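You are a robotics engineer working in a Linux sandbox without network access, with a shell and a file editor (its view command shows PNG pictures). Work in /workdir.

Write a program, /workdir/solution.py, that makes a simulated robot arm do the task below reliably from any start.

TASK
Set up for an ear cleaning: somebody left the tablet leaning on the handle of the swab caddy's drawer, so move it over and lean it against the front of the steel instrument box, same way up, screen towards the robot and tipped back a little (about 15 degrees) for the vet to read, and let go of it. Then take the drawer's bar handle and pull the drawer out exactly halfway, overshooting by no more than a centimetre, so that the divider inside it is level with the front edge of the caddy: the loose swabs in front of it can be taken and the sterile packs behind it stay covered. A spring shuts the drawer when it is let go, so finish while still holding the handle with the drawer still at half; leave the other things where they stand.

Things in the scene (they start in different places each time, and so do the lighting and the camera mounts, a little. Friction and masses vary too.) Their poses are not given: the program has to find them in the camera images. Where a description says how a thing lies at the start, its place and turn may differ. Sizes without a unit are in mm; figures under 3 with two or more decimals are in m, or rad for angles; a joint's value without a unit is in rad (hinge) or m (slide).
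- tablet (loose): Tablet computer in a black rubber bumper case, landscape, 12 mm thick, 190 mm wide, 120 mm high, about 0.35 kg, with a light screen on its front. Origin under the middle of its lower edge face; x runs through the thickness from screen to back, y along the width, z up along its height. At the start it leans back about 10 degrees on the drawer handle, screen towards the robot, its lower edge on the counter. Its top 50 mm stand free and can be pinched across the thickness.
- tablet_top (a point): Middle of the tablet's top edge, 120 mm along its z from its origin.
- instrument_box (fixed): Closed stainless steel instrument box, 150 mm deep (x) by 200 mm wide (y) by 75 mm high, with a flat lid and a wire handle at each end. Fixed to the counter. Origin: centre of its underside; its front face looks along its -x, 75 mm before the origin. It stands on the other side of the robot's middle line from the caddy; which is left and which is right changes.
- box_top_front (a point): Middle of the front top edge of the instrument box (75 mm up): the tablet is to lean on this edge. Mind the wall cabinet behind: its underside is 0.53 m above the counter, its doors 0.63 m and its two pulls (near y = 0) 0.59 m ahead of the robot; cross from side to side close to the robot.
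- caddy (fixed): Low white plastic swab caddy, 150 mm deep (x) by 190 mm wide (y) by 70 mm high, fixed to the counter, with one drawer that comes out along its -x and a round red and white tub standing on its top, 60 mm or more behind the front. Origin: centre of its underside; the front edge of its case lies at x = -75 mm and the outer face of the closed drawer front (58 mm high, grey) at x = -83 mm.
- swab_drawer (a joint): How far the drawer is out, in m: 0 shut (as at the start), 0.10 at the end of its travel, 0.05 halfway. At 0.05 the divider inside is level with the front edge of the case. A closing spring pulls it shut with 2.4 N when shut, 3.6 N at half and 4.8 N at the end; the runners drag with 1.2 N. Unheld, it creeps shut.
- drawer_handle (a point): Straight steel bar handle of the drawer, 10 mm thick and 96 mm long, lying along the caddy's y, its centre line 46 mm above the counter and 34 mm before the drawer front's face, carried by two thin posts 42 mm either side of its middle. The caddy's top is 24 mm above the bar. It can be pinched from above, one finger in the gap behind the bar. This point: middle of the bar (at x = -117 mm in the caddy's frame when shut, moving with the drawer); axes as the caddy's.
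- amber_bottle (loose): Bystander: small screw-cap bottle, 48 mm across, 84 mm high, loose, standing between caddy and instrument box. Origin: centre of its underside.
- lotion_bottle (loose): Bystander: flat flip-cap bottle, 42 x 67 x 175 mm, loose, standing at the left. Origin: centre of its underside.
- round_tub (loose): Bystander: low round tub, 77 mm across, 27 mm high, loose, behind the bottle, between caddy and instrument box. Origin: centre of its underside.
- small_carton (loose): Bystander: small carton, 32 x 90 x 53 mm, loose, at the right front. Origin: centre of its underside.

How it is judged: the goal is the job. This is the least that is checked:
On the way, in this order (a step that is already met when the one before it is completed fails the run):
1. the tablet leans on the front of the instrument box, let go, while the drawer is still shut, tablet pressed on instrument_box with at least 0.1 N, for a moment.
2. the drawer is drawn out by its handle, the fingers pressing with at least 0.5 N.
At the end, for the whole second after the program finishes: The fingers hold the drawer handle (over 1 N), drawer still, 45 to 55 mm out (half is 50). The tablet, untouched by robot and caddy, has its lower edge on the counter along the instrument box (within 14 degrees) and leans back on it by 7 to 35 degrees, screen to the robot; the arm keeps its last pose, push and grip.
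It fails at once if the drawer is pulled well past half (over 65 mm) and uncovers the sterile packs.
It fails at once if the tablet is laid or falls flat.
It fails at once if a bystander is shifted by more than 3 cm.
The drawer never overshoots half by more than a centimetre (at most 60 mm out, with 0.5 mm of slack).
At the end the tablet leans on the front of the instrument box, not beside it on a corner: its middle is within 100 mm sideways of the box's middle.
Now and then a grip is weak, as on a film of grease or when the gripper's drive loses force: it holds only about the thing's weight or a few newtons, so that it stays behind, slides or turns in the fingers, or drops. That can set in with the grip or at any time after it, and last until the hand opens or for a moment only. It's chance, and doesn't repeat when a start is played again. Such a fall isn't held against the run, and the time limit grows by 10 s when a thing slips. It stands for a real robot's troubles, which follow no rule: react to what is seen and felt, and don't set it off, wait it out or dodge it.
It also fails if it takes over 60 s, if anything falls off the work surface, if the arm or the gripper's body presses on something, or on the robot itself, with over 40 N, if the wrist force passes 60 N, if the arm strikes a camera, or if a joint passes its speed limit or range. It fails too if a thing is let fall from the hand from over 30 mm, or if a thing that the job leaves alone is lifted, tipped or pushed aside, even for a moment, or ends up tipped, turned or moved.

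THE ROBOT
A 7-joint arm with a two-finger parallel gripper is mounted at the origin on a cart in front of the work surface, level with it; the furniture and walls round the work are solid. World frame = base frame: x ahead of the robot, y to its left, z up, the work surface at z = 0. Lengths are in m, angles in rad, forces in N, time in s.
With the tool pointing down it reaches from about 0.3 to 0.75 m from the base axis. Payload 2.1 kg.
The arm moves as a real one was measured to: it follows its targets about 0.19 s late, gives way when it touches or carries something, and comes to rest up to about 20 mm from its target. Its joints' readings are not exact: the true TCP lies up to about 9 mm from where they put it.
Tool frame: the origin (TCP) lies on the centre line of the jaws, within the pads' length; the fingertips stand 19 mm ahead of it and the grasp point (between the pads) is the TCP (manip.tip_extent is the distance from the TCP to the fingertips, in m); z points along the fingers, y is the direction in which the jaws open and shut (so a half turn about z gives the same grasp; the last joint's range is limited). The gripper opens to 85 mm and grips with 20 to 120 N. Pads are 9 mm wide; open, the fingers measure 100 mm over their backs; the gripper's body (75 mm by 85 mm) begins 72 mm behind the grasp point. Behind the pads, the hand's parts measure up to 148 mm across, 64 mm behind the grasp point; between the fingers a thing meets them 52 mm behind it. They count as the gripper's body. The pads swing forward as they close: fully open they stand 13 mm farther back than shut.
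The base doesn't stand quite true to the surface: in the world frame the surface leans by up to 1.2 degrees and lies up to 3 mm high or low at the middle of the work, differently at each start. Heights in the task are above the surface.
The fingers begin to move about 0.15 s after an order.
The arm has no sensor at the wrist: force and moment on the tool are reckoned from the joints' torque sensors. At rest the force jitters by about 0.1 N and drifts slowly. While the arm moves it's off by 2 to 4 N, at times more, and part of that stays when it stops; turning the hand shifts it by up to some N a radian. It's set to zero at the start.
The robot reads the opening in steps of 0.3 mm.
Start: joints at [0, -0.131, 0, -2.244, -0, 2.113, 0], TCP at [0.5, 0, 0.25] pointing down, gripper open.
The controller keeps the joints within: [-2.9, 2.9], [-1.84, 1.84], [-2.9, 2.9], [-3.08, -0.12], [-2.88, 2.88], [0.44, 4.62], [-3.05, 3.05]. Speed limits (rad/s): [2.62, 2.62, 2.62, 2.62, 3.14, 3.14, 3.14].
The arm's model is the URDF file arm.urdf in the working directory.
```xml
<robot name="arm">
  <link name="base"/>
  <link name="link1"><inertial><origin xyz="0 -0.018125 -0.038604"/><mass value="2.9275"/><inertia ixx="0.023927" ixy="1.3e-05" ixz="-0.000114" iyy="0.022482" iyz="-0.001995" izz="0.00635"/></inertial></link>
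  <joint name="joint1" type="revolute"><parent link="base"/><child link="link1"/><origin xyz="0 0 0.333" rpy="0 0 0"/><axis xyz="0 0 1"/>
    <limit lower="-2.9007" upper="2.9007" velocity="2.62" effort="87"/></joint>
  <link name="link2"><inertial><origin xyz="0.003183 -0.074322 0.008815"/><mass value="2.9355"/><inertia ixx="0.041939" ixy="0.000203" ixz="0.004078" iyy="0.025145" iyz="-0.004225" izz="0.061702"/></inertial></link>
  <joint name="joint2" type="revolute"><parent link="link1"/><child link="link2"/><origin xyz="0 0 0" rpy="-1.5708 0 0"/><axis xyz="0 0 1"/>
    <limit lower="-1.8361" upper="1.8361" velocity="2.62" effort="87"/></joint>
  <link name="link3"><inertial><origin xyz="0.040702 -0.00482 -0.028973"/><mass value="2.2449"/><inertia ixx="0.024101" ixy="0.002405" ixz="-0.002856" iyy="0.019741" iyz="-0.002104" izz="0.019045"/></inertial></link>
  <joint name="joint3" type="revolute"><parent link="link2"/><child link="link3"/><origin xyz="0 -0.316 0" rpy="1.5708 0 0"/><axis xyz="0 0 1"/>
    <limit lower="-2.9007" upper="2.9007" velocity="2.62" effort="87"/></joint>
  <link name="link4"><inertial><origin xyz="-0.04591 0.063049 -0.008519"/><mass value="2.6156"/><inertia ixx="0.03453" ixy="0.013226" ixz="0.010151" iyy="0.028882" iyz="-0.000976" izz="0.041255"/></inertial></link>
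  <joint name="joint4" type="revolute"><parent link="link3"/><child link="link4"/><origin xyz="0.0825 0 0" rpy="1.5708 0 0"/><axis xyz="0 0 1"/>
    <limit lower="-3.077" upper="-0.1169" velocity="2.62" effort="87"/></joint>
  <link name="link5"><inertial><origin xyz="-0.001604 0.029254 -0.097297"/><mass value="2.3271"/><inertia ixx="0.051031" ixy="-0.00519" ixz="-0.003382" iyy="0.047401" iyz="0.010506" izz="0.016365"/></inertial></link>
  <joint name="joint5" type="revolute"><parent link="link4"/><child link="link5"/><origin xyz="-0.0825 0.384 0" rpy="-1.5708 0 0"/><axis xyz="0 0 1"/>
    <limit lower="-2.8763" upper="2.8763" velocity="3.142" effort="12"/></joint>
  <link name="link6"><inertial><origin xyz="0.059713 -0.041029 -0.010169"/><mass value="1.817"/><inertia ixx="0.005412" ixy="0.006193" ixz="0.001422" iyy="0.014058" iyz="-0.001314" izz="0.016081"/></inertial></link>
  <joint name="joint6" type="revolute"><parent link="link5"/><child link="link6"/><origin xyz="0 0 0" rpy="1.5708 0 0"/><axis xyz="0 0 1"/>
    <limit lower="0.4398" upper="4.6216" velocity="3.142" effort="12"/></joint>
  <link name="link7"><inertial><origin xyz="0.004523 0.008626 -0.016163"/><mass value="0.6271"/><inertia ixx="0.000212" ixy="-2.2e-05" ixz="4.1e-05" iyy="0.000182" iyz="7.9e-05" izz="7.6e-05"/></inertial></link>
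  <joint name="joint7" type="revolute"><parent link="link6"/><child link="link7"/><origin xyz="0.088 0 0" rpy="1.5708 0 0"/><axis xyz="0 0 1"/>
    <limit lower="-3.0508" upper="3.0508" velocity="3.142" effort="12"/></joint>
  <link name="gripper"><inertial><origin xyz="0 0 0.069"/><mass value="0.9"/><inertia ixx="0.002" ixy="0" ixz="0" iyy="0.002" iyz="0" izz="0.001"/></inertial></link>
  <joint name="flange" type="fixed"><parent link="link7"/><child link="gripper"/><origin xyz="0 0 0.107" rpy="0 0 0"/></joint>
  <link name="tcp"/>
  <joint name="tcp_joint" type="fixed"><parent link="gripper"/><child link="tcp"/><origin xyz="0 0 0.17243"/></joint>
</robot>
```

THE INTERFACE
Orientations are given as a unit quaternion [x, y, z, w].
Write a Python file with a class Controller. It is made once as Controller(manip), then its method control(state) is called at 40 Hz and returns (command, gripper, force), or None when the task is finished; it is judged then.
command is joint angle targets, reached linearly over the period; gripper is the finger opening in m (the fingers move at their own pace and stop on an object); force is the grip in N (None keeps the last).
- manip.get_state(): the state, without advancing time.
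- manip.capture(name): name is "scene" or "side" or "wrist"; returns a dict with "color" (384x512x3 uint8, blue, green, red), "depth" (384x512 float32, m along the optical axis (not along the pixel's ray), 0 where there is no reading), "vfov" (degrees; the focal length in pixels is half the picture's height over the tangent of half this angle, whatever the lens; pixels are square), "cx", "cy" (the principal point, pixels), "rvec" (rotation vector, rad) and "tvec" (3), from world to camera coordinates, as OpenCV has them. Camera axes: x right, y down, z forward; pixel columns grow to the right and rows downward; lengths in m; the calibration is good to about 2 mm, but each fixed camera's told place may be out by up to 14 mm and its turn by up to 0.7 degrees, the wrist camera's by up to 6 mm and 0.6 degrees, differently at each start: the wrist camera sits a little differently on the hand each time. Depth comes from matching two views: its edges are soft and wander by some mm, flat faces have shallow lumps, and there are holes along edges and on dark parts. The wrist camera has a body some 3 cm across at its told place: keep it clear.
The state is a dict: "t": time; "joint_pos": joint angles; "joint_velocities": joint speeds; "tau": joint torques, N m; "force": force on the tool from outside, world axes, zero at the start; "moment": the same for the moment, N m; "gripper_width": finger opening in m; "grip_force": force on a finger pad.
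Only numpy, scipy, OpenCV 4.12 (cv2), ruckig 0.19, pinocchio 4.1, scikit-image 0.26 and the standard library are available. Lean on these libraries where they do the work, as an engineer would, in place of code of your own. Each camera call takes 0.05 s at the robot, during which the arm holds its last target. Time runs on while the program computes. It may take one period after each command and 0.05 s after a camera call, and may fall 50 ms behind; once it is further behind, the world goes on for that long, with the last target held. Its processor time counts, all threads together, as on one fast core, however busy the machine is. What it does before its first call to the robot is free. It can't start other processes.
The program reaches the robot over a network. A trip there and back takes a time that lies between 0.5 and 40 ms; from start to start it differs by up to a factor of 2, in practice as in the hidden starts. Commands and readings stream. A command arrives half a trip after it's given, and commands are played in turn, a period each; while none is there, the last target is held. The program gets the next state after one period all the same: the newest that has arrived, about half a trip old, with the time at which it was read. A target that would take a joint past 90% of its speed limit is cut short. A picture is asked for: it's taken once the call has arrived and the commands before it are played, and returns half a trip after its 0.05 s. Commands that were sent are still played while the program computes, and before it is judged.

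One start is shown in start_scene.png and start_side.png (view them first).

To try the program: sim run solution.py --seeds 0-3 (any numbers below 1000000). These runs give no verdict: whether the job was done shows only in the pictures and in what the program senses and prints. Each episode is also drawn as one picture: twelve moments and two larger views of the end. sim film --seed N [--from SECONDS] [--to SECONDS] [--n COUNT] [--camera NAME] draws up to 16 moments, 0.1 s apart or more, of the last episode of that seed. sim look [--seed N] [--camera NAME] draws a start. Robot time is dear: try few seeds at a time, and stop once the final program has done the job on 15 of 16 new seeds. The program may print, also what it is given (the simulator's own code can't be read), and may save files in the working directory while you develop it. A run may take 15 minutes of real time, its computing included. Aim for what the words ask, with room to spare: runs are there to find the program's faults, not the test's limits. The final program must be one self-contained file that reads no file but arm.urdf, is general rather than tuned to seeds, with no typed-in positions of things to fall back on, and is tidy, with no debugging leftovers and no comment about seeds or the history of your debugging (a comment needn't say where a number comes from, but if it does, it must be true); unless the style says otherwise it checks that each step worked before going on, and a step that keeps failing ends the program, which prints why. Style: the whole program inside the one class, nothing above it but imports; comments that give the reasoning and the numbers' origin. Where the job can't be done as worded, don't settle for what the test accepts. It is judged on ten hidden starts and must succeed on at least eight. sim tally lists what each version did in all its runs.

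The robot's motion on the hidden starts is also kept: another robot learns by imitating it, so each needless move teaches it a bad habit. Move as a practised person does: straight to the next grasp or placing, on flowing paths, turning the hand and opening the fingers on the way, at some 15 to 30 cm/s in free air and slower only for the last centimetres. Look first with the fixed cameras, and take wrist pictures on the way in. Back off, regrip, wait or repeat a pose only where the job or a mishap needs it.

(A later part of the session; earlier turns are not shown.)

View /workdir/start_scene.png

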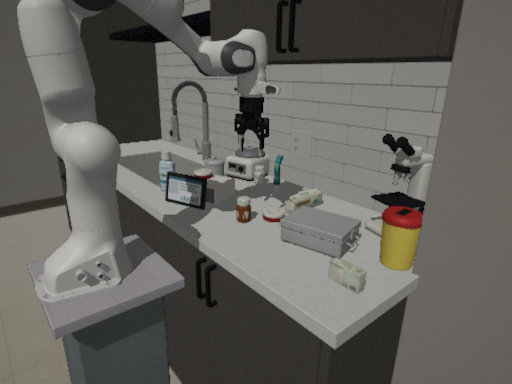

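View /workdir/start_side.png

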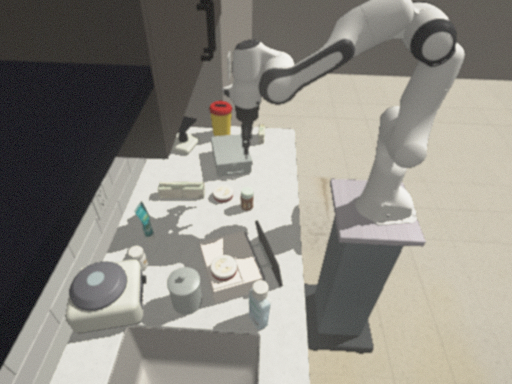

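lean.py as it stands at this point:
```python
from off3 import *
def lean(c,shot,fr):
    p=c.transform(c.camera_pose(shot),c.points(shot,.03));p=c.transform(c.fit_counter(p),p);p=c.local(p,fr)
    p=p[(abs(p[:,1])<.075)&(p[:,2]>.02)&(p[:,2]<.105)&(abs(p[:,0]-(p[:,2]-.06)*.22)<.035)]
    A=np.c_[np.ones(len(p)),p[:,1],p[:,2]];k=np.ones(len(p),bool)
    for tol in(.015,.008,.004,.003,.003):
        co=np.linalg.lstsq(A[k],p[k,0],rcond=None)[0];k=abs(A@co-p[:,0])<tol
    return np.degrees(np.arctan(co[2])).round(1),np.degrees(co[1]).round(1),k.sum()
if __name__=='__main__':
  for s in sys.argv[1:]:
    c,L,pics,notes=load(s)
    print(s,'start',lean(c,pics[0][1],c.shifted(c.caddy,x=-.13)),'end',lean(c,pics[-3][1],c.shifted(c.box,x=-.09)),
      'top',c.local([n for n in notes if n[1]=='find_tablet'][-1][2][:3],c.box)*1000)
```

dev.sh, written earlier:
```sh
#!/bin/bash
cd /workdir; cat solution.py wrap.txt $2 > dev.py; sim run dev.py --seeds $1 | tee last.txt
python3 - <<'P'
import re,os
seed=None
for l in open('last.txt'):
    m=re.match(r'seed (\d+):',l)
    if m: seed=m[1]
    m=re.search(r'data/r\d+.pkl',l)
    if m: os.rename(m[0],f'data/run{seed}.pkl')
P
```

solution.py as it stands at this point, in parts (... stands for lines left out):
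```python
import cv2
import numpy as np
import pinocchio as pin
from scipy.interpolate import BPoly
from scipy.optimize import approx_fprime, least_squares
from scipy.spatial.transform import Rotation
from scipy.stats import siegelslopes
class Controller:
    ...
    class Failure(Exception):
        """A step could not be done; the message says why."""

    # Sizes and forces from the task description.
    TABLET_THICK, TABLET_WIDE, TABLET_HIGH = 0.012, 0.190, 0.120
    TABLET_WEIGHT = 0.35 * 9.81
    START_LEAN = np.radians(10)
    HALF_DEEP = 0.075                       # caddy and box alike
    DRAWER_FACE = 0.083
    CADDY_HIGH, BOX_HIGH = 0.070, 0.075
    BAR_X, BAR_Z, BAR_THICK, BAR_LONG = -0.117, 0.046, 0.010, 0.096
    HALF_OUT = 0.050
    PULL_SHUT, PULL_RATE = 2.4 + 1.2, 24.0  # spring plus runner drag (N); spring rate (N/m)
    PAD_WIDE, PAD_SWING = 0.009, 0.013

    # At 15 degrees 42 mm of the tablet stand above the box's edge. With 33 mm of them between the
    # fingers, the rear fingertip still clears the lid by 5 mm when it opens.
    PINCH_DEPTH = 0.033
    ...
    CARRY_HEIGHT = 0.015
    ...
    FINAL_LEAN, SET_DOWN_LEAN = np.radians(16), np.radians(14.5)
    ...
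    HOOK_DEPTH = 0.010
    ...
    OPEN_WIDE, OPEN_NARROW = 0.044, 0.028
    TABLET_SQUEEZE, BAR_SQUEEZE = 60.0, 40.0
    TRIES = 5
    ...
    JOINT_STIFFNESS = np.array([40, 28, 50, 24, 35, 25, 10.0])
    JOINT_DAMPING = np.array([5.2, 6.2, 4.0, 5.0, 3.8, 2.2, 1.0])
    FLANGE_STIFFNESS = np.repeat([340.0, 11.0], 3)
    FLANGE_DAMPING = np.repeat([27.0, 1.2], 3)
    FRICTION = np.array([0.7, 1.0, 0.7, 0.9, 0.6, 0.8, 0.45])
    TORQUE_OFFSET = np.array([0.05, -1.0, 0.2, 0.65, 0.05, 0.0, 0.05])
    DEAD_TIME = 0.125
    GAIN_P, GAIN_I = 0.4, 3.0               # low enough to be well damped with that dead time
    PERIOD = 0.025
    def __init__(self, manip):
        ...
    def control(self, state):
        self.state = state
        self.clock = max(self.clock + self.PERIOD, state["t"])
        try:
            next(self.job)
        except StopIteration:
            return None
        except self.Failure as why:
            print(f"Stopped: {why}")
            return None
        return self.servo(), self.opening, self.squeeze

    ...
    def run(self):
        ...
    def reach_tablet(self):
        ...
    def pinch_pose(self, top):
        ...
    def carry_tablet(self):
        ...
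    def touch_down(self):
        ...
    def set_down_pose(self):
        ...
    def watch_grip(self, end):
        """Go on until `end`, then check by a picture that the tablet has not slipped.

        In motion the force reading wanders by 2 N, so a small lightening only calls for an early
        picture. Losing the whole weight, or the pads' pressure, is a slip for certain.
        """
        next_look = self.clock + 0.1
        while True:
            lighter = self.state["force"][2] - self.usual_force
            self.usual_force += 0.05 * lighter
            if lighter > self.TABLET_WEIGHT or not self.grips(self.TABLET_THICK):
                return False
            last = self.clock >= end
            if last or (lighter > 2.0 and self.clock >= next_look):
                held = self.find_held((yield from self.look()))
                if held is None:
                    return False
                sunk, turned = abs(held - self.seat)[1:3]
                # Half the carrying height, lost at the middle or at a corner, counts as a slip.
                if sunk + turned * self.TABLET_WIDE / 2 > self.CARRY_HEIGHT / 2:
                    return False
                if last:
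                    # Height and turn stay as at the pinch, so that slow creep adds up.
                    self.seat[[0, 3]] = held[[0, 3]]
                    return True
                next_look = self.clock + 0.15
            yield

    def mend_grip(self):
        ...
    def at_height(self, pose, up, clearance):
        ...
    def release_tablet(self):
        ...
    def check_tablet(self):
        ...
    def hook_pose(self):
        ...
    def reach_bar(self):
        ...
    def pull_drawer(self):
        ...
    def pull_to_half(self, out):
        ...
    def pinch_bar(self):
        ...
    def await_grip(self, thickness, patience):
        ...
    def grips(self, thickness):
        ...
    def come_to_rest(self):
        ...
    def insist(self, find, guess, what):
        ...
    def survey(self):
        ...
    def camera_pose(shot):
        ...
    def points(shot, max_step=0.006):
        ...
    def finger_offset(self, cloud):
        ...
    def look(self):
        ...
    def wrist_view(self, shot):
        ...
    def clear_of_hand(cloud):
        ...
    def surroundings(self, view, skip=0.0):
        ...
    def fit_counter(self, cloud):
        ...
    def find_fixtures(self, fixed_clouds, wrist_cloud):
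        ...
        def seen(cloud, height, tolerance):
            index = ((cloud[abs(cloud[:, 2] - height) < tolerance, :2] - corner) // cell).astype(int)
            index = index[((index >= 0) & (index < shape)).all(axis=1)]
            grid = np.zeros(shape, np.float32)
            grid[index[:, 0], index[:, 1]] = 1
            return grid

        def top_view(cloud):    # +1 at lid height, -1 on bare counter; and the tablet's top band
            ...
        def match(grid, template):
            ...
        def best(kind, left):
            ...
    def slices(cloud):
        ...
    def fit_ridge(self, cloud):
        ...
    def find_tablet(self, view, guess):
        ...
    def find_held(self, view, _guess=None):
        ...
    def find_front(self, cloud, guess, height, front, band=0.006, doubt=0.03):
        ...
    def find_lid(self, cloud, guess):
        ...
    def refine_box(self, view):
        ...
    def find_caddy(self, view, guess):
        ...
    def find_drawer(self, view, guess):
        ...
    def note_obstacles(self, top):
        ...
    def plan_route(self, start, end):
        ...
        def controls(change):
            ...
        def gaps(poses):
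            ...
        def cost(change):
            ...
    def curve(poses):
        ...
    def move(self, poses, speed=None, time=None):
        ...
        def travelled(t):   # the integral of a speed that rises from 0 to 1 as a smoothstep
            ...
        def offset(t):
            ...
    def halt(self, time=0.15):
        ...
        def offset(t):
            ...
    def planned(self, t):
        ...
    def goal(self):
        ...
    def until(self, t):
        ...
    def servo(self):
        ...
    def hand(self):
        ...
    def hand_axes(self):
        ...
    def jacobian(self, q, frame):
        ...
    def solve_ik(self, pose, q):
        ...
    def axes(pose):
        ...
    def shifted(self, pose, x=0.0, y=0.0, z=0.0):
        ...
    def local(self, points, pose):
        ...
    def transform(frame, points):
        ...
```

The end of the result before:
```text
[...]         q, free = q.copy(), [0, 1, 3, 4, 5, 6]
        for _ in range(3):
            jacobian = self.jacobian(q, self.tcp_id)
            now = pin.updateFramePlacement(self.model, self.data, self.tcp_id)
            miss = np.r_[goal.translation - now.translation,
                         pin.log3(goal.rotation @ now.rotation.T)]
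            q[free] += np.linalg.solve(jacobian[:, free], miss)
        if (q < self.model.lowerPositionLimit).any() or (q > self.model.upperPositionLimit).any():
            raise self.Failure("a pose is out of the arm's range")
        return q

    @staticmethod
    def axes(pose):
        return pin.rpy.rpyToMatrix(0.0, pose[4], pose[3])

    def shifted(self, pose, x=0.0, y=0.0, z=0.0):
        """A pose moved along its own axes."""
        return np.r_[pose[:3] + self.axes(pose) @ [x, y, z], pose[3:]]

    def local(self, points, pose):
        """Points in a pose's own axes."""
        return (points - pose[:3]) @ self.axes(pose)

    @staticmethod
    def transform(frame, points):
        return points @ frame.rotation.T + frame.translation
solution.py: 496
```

```bash
cd /workdir; python3 - <<'E'
s=open('solution.py').read()
def rep(a,b):
    global s
    assert s.count(a)==1,(s.count(a),a)
    s=s.replace(a,b)
rep('''            next(self.job)
        except StopIteration:
            return None
        except self.Failure as why:
            print(f"Stopped: {why}")
            return None
        return self.servo(), self.opening, self.squeeze
''','''            next(self.job)
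            return self.servo(), self.opening, self.squeeze
        except StopIteration:
            return None
        except self.Failure as why:
            print(f"Stopped: {why}")
            return None
''')
rep('BAR_X, BAR_Z, BAR_THICK, BAR_LONG = -0.117, 0.046, 0.010, 0.096','BAR_X, BAR_Z, BAR_THICK = -0.117, 0.046, 0.010')
rep('''    HALF_DEEP = 0.075                       # caddy and box alike
    DRAWER_FACE = 0.083
''','''    HALF_DEEP = 0.075                       # centre to front, for caddy and box alike
    DRAWER_FACE = 0.083                     # caddy's centre to the shut drawer's outer face
''')
rep("or the pads' pressure, is a slip for certain.","or the pads' pressure, stops the carry at once.")
rep('''            index = ((cloud[abs(cloud[:, 2] - height) < tolerance, :2] - corner) // cell).astype(int)
''','''            layer = cloud[abs(cloud[:, 2] - height) < tolerance, :2]
            index = ((layer - corner) // cell).astype(int)
''')
rep('''        return np.array([0, 0''','''        return np.array([0, 0''') if False else None
open('solution.py','w').write(s)
E
sed -n 288,552p solution.py; ./dev.sh 10-13; python3 lean.py 10 11 12 13
```

```text
        """Cross to the caddy, with a look back at the tablet, and come down astride the bar."""
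        # The hand keeps its height, which is above the tablet and the bottle and below the wall
        # cabinet, until it is half way; it straightens early and bows towards the robot.
        start, rise = self.goal(), 0.06
        above = self.shifted(self.hook_pose(), z=rise)
        via = np.linspace(start, above, 4)[1:3]
        via[:, 0] -= 0.03
        via[:, 2] = start[2]
        via[:, 4] = 0.0
        self.move([*via, above], speed=0.28)
        yield from self.until(self.clock + 0.25)
        yield from self.check_tablet()
        yield from self.until(self.end_time - 0.6)
        self.move([self.hook_pose()], time=1.1)
        # The fingers hide the bar until the hand is nearly above it; they have 9 mm of room on
        # either side, so the aim can wait until then.
        yield from self.until(self.clock + 0.45)
        self.caddy = yield from self.insist(self.find_caddy, self.caddy, "the drawer's handle")
        self.move([self.hook_pose()], time=0.4)
        yield from self.until(self.end_time - 0.15)

    def pull_drawer(self):
        """Draw the drawer out to half by the joint readings and check it with the wrist camera."""
        yield from self.pinch_bar()
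        out = 0.0
        for _ in range(self.TRIES):
            yield from self.pull_to_half(out)
            if not self.grips(self.BAR_THICK):
                yield from self.pinch_bar()
                yield from self.come_to_rest()
            out = yield from self.insist(self.find_drawer, self.caddy, "the open drawer")
            # Half of the 5 mm tolerance is kept for the error of that measurement.
            if abs(out - self.HALF_OUT) < 0.0025 and self.grips(self.BAR_THICK):
                print(f"Done: the tablet leans on the box; the drawer is {out * 1000:.1f} mm out.")
                return
        raise self.Failure(f"the drawer cannot be held at half ({out * 1000:.1f} mm out)")

    def pull_to_half(self, out):
        """Move the drawer to half from `out`, where it is now."""
        # The runners guide the hand: correcting it across them would only strain them.
        goal = self.goal()
        along = np.r_[self.axes(goal)[:, 0], 0, 0, 0]
        self.steered = np.outer(along, along)
        # The pull counts from where the closed fingers have centred the hand. Whatever the
        # camera says, it never aims more than 6 mm past where the joint readings put half.
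        shut = max(self.local(self.hand().translation, goal)[0] + out,
                   self.local(self.hook_pose()[:3], goal)[0] - 0.006)
        half = self.shifted(goal, x=shut - self.HALF_OUT)
        self.move([half], time=0.5 + 12 * abs(self.HALF_OUT - out))
        while self.clock < self.end_time + self.DEAD_TIME:
            planned = shut - self.local(self.planned(self.clock)[:3], goal)[0]
            self.load = -along[:3] * (self.PULL_SHUT + self.PULL_RATE * planned)
            yield
        deadline = self.clock + 1.5
        while abs(self.local(self.hand().translation, half)[0]) > 0.0015 and self.clock < deadline:
            yield
        yield from self.come_to_rest()

    def pinch_bar(self):
        """Close on the bar. After a poor grip the fingers open only so far that the rear one keeps
        the drawer hooked."""
        for _ in range(self.TRIES):
            if self.opening == 0.0:
                print("The grip on the handle is not sound: taking it again.")
                self.opening = self.OPEN_NARROW
                yield from self.until(self.clock + 0.3)
            self.opening, self.squeeze = 0.0, self.BAR_SQUEEZE
            if (yield from self.await_grip(self.BAR_THICK, 0.7)):
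                return
        raise self.Failure("the fingers get no firm hold of the drawer's handle")

    def await_grip(self, thickness, patience):
        deadline = self.clock + patience
        while not self.grips(thickness) and self.clock < deadline:
            yield
        return self.grips(thickness)

    def grips(self, thickness):
        """Firm on a thing this thick? The pads give, so the opening reads some 2 mm less."""
        return (abs(self.state["gripper_width"] + 0.002 - thickness) < 0.004
                and self.state["grip_force"] > 0.4 * self.squeeze)

    def come_to_rest(self):
        """Freeze the servo, as it will be once the program ends, and wait for the hand to stop."""
        self.steered = np.zeros((6, 6))
        for _ in range(10):
            before = self.hand().translation
            yield from self.until(self.clock + 0.12)
            if np.linalg.norm(self.hand().translation - before) < 0.0003:
                return

    def insist(self, find, guess, what):
        """Run a finder on wrist pictures until it answers."""
        for _ in range(self.TRIES):
            found = find((yield from self.look()), guess)
            if found is not None:
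                return found
            yield from self.until(self.clock + 0.1)
        raise self.Failure(f"the wrist camera cannot find {what}")

    # ------------------------------------------------------------------ seeing

    def survey(self):
        """From the start pose: calibrate the wrist camera, level the frame on the counter, and
        find the caddy and the box to about a centimetre."""
        shots = [self.manip.capture(name) for name in ("scene", "side", "wrist")]
        hand = self.hand()
        self.mount = hand.inverse() * self.camera_pose(shots[2])
        self.mount_error = self.finger_offset(self.transform(self.mount, self.points(shots[2])))

        # Each camera's heights are taken from the counter as that camera sees it.
        clouds = [self.transform(self.camera_pose(shot), self.points(shot, np.inf))
                  for shot in shots[:2]]
        clouds.append(self.surroundings(self.wrist_view(shots[2])))
        levels = [self.fit_counter(cloud) for cloud in clouds]
        clouds = [self.transform(level, cloud) for level, cloud in zip(levels, clouds)]
        self.level, self.first_cloud = levels[2], clouds[2]
        self.caddy, self.box = self.find_fixtures(clouds[:2], clouds[2])
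        box = self.find_lid(clouds[2], self.box)
        if box is not None:
            self.box = box

        # Of the two ways to turn the jaws onto the tablet, take the one with the wrist camera
        # towards the middle: it is the shorter turn, and keeps the camera off the tall bottle.
        self.side = np.sign(self.caddy[1])
        self.origin = np.r_[self.hand().translation, -self.side * np.pi / 2, 0.0]
        self.clock = self.start_time = self.manip.get_state()["t"]
        self.history = [(self.clock - self.PERIOD,
                         self.solve_ik(self.origin, self.state["joint_pos"]), np.zeros(7))]

    @staticmethod
    def camera_pose(shot):
        rotation = cv2.Rodrigues(np.asarray(shot["rvec"], float))[0]
        return pin.SE3(rotation, np.asarray(shot["tvec"], float).ravel()).inverse()

    @staticmethod
    def points(shot, max_step=0.006):
        """A picture's points in its camera's frame, without those smeared across a depth edge."""
        depth, kernel = shot["depth"], np.ones((3, 3), np.uint8)
        step = cv2.morphologyEx(depth, cv2.MORPH_GRADIENT, kernel)
        row, col = np.nonzero((depth > 0) & (step < max_step))
        focal = depth.shape[0] / 2 / np.tan(np.radians(shot["vfov"]) / 2)
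        z = depth[row, col]
        return np.c_[(col - shot["cx"]) * z / focal, (row - shot["cy"]) * z / focal, z]

    def finger_offset(self, cloud):
        """Where the open fingertips appear in the tool frame, less where they are: the error of
        the wrist camera's told place."""
        half, corners = self.state["gripper_width"] / 2, []
        near = cloud[(abs(cloud[:, 0]) < 0.02) & (abs(cloud[:, 2] + 0.005) < 0.025)]
        for sign in (1, -1):
            finger = near[abs(sign * near[:, 1] - half - 0.004) < 0.014]
            if len(finger) < 50:
                raise self.Failure("the wrist camera does not see the fingers")
            tip = np.percentile(finger[:, 2], 99)
            pad = finger[finger[:, 2] > tip - 0.014]
            corners.append([np.percentile(pad[:, 0], 15),
                            sign * np.percentile(sign * pad[:, 1], 15), tip])
        # The edge filter takes about 4 mm off the tips, which are seen at a grazing angle.
        tip = self.manip.tip_extent - self.PAD_SWING - 0.004
        return np.mean(corners, axis=0) - [-self.PAD_WIDE / 2, 0.0, tip]

    def look(self):
        """Take a wrist picture. The target stands still meanwhile, so the last one before it is
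        moved on by half that pause, which lets the arm glide through it."""
        self.clock += 0.03
        yield
        self.view = self.wrist_view(self.manip.capture("wrist"))
        self.clock = max(self.clock, self.manip.get_state()["t"])
        return self.view

    def wrist_view(self, shot):
        """A wrist picture as the TCP's frame at that moment and the points in that frame."""
        hand = self.level * self.camera_pose(shot) * self.mount.inverse()
        return hand, self.transform(self.mount, self.points(shot)) - self.mount_error

    @staticmethod
    def clear_of_hand(cloud):
        """Which points of the tool frame lie beyond the fingertips or on the camera's side of the
        fingers."""
        x, _, z = cloud.T
        return (z > 0.028) | ((x < -0.016) & (z > -0.035))

    def surroundings(self, view, skip=0.0):
        """A view's points in the counter frame, without the hand and without what lies within
        `skip` of the plane between the jaws."""
        hand, cloud = view
        return self.transform(hand, cloud[self.clear_of_hand(cloud) & (abs(cloud[:, 1]) >= skip)])

    def fit_counter(self, cloud):
        """The transform that makes the counter, as seen in this cloud, the plane z = 0."""
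        x, y, z = cloud[::5].T
        near = (abs(z) < 0.04) & (x > 0.33) & (x < 0.75) & (abs(y) < 0.45)
        if near.sum() < 200:
            raise self.Failure("a camera does not see the counter")
        terms, z = np.c_[x, y, np.ones_like(x)][near], z[near]
        keep = np.ones(len(z), bool)
        for tolerance in (0.02, 0.01, 0.005, 0.004):
            plane = np.linalg.lstsq(terms[keep], z[keep], rcond=None)[0]
            keep = abs(terms @ plane - z) < tolerance
        tilt = Rotation.from_rotvec([-plane[1], plane[0], 0]).as_matrix()
        return pin.SE3(tilt, np.array([0, 0, -plane[2]]))

    def find_fixtures(self, fixed_clouds, wrist_cloud):
        """Match outlines of the box, and of the caddy with the tablet before it, to a top view."""
        cell, corner, shape = 0.006, np.array([0.25, -0.51]), (84, 170)

        def seen(cloud, height, tolerance):
            layer = cloud[abs(cloud[:, 2] - height) < tolerance, :2]
            index = ((layer - corner) // cell).astype(int)
            index = index[((index >= 0) & (index < shape)).all(axis=1)]
            grid = np.zeros(shape, np.float32)
            grid[index[:, 0], index[:, 1]] = 1
            return grid

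        def top_view(cloud):    # +1 at lid height, -1 on bare counter; and the tablet's top band
            lid = seen(cloud, (self.CADDY_HIGH + self.BOX_HIGH) / 2, 0.01)
            return np.array([lid - seen(cloud, 0.0, 0.01) * (1 - lid),
                             seen(cloud, self.TABLET_HIGH - 0.012, 0.016)])

        # A fixed camera may be out by 30 mm at the counter: slide its view onto the wrist's.
        wrist = top_view(wrist_cloud)
        total, slack = 2 * wrist, 6
        for view in map(top_view, fixed_clouds):
            fit = cv2.matchTemplate(wrist[0], view[0, slack:-slack, slack:-slack], cv2.TM_CCORR)
            shift = np.subtract(np.unravel_index(fit.argmax(), fit.shape), slack)
            total += np.roll(view, shift, axis=(1, 2))
        lids, tall = total

        def match(grid, template):
            return cv2.filter2D(grid, -1, template.astype(np.float32),
                                borderType=cv2.BORDER_CONSTANT)

        dx, dy = cell * np.mgrid[-27:28, -27:28]
        yaws = np.radians(np.arange(-57, 58, 3))
        scores = []
        for yaw in yaws:
            x, y = dx * np.cos(yaw) + dy * np.sin(yaw), dy * np.cos(yaw) - dx * np.sin(yaw)
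            outside = np.maximum(abs(x) - self.HALF_DEEP, abs(y) - 0.0975)
            case = match(lids, 2.0 * (outside < 0) - (outside < 0.018))
            tablet = match(tall, (abs(x - self.BAR_X) < 0.02) & (abs(y) < self.TABLET_WIDE / 2))
            scores.append([case + 2 * tablet, case])
        scores = np.array(scores)

        def best(kind, left):
            half = shape[1] // 2
            part = scores[:, kind, :, half:] if left else scores[:, kind, :, :half]
            turn, row, col = np.unravel_index(part.argmax(), part.shape)
            centre = corner + cell * (np.array([row, col + half * left]) + 0.5)
            return part.max(), np.r_[centre, 0.0, yaws[turn], 0.0]

        # They stand on opposite sides of the middle line; take the likelier way round.
        caddy, box = max(((best(0, left), best(1, not left)) for left in (True, False)),
                         key=lambda pair: pair[0][0] + pair[1][0])
        # A lid covers 800 cells: ask for at least that much evidence from all cameras together.
        if min(caddy[0], box[0]) < 800:
            raise self.Failure("the cameras do not show the caddy and the instrument box")
        return caddy[1], box[1]

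    @staticmethod
    def slices(cloud):
        """The points in 5 mm slices along y, without the nearly empty ones."""
        cloud = cloud[np.argsort(cloud[:, 1])]
        cuts = np.nonzero(np.diff(cloud[:, 1] // 0.005))[0] + 1
        return [part for part in np.split(cloud, cuts) if len(part) >= 12]
seed 10: ran (13.18 s, 0.08 s of it while the program computed)
  peaks (forces smoothed over 0.04 s; joint_speed as a share of its limit): {'wrist_N': 10.66, 'joint_speed': 0.3}
  printed:
    Done: the tablet leans on the box; the drawer is 49.9 mm out.
    data/r371894.pkl
seed 11: ran (14.5 s, 0.12 s of it while the program computed)
  peaks (forces smoothed over 0.04 s; joint_speed as a share of its limit): {'wrist_N': 10.34, 'joint_speed': 0.33}
  printed:
    Done: the tablet leans on the box; the drawer is 50.6 mm out.
    data/r344947.pkl
seed 12: ran (13.07 s, 0.18 s of it while the program computed)
  peaks (forces smoothed over 0.04 s; joint_speed as a share of its limit): {'wrist_N': 8.74, 'joint_speed': 0.32}
  printed:
    Done: the tablet leans on the box; the drawer is 50.9 mm out.
    data/r360545.pkl
seed 13: ran (13.97 s, 0.12 s of it while the program computed)
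  peaks (forces smoothed over 0.04 s; joint_speed as a share of its limit): {'wrist_N': 9.67, 'joint_speed': 0.36}
  printed:
    Done: the tablet leans on the box; the drawer is 50.5 mm out.
    data/r365538.pkl
seed 10 drawn, picture: /workdir/pics/film_25_10.png
seed 11 drawn, picture: /workdir/pics/film_25_11.png
seed 12 drawn, picture: /workdir/pics/film_25_12.png
seed 13 drawn, picture: /workdir/pics/film_25_13.png
4 run
10 start (np.float64(11.6), np.float64(-1.5), np.int64(225)) end (np.float64(14.2), np.float64(-0.0), np.int64(1284)) top [-71.0578   1.7254 115.7865]
11 start (np.float64(8.0), np.float64(-2.3), np.int64(10)) end (np.float64(14.7), np.float64(0.1), np.int64(980)) top [-68.3628   2.335  115.4738]
12 start (np.float64(10.4), np.float64(-0.6), np.int64(1052)) end (np.float64(14.7), np.float64(0.4), np.int64(236)) top [-70.1903  -4.6709 117.6644]
13 start (np.float64(10.5), np.float64(0.6), np.int64(443)) end (np.float64(15.0), np.float64(-1.3), np.int64(162)) top [-70.7067  -3.7848 116.0265]
```

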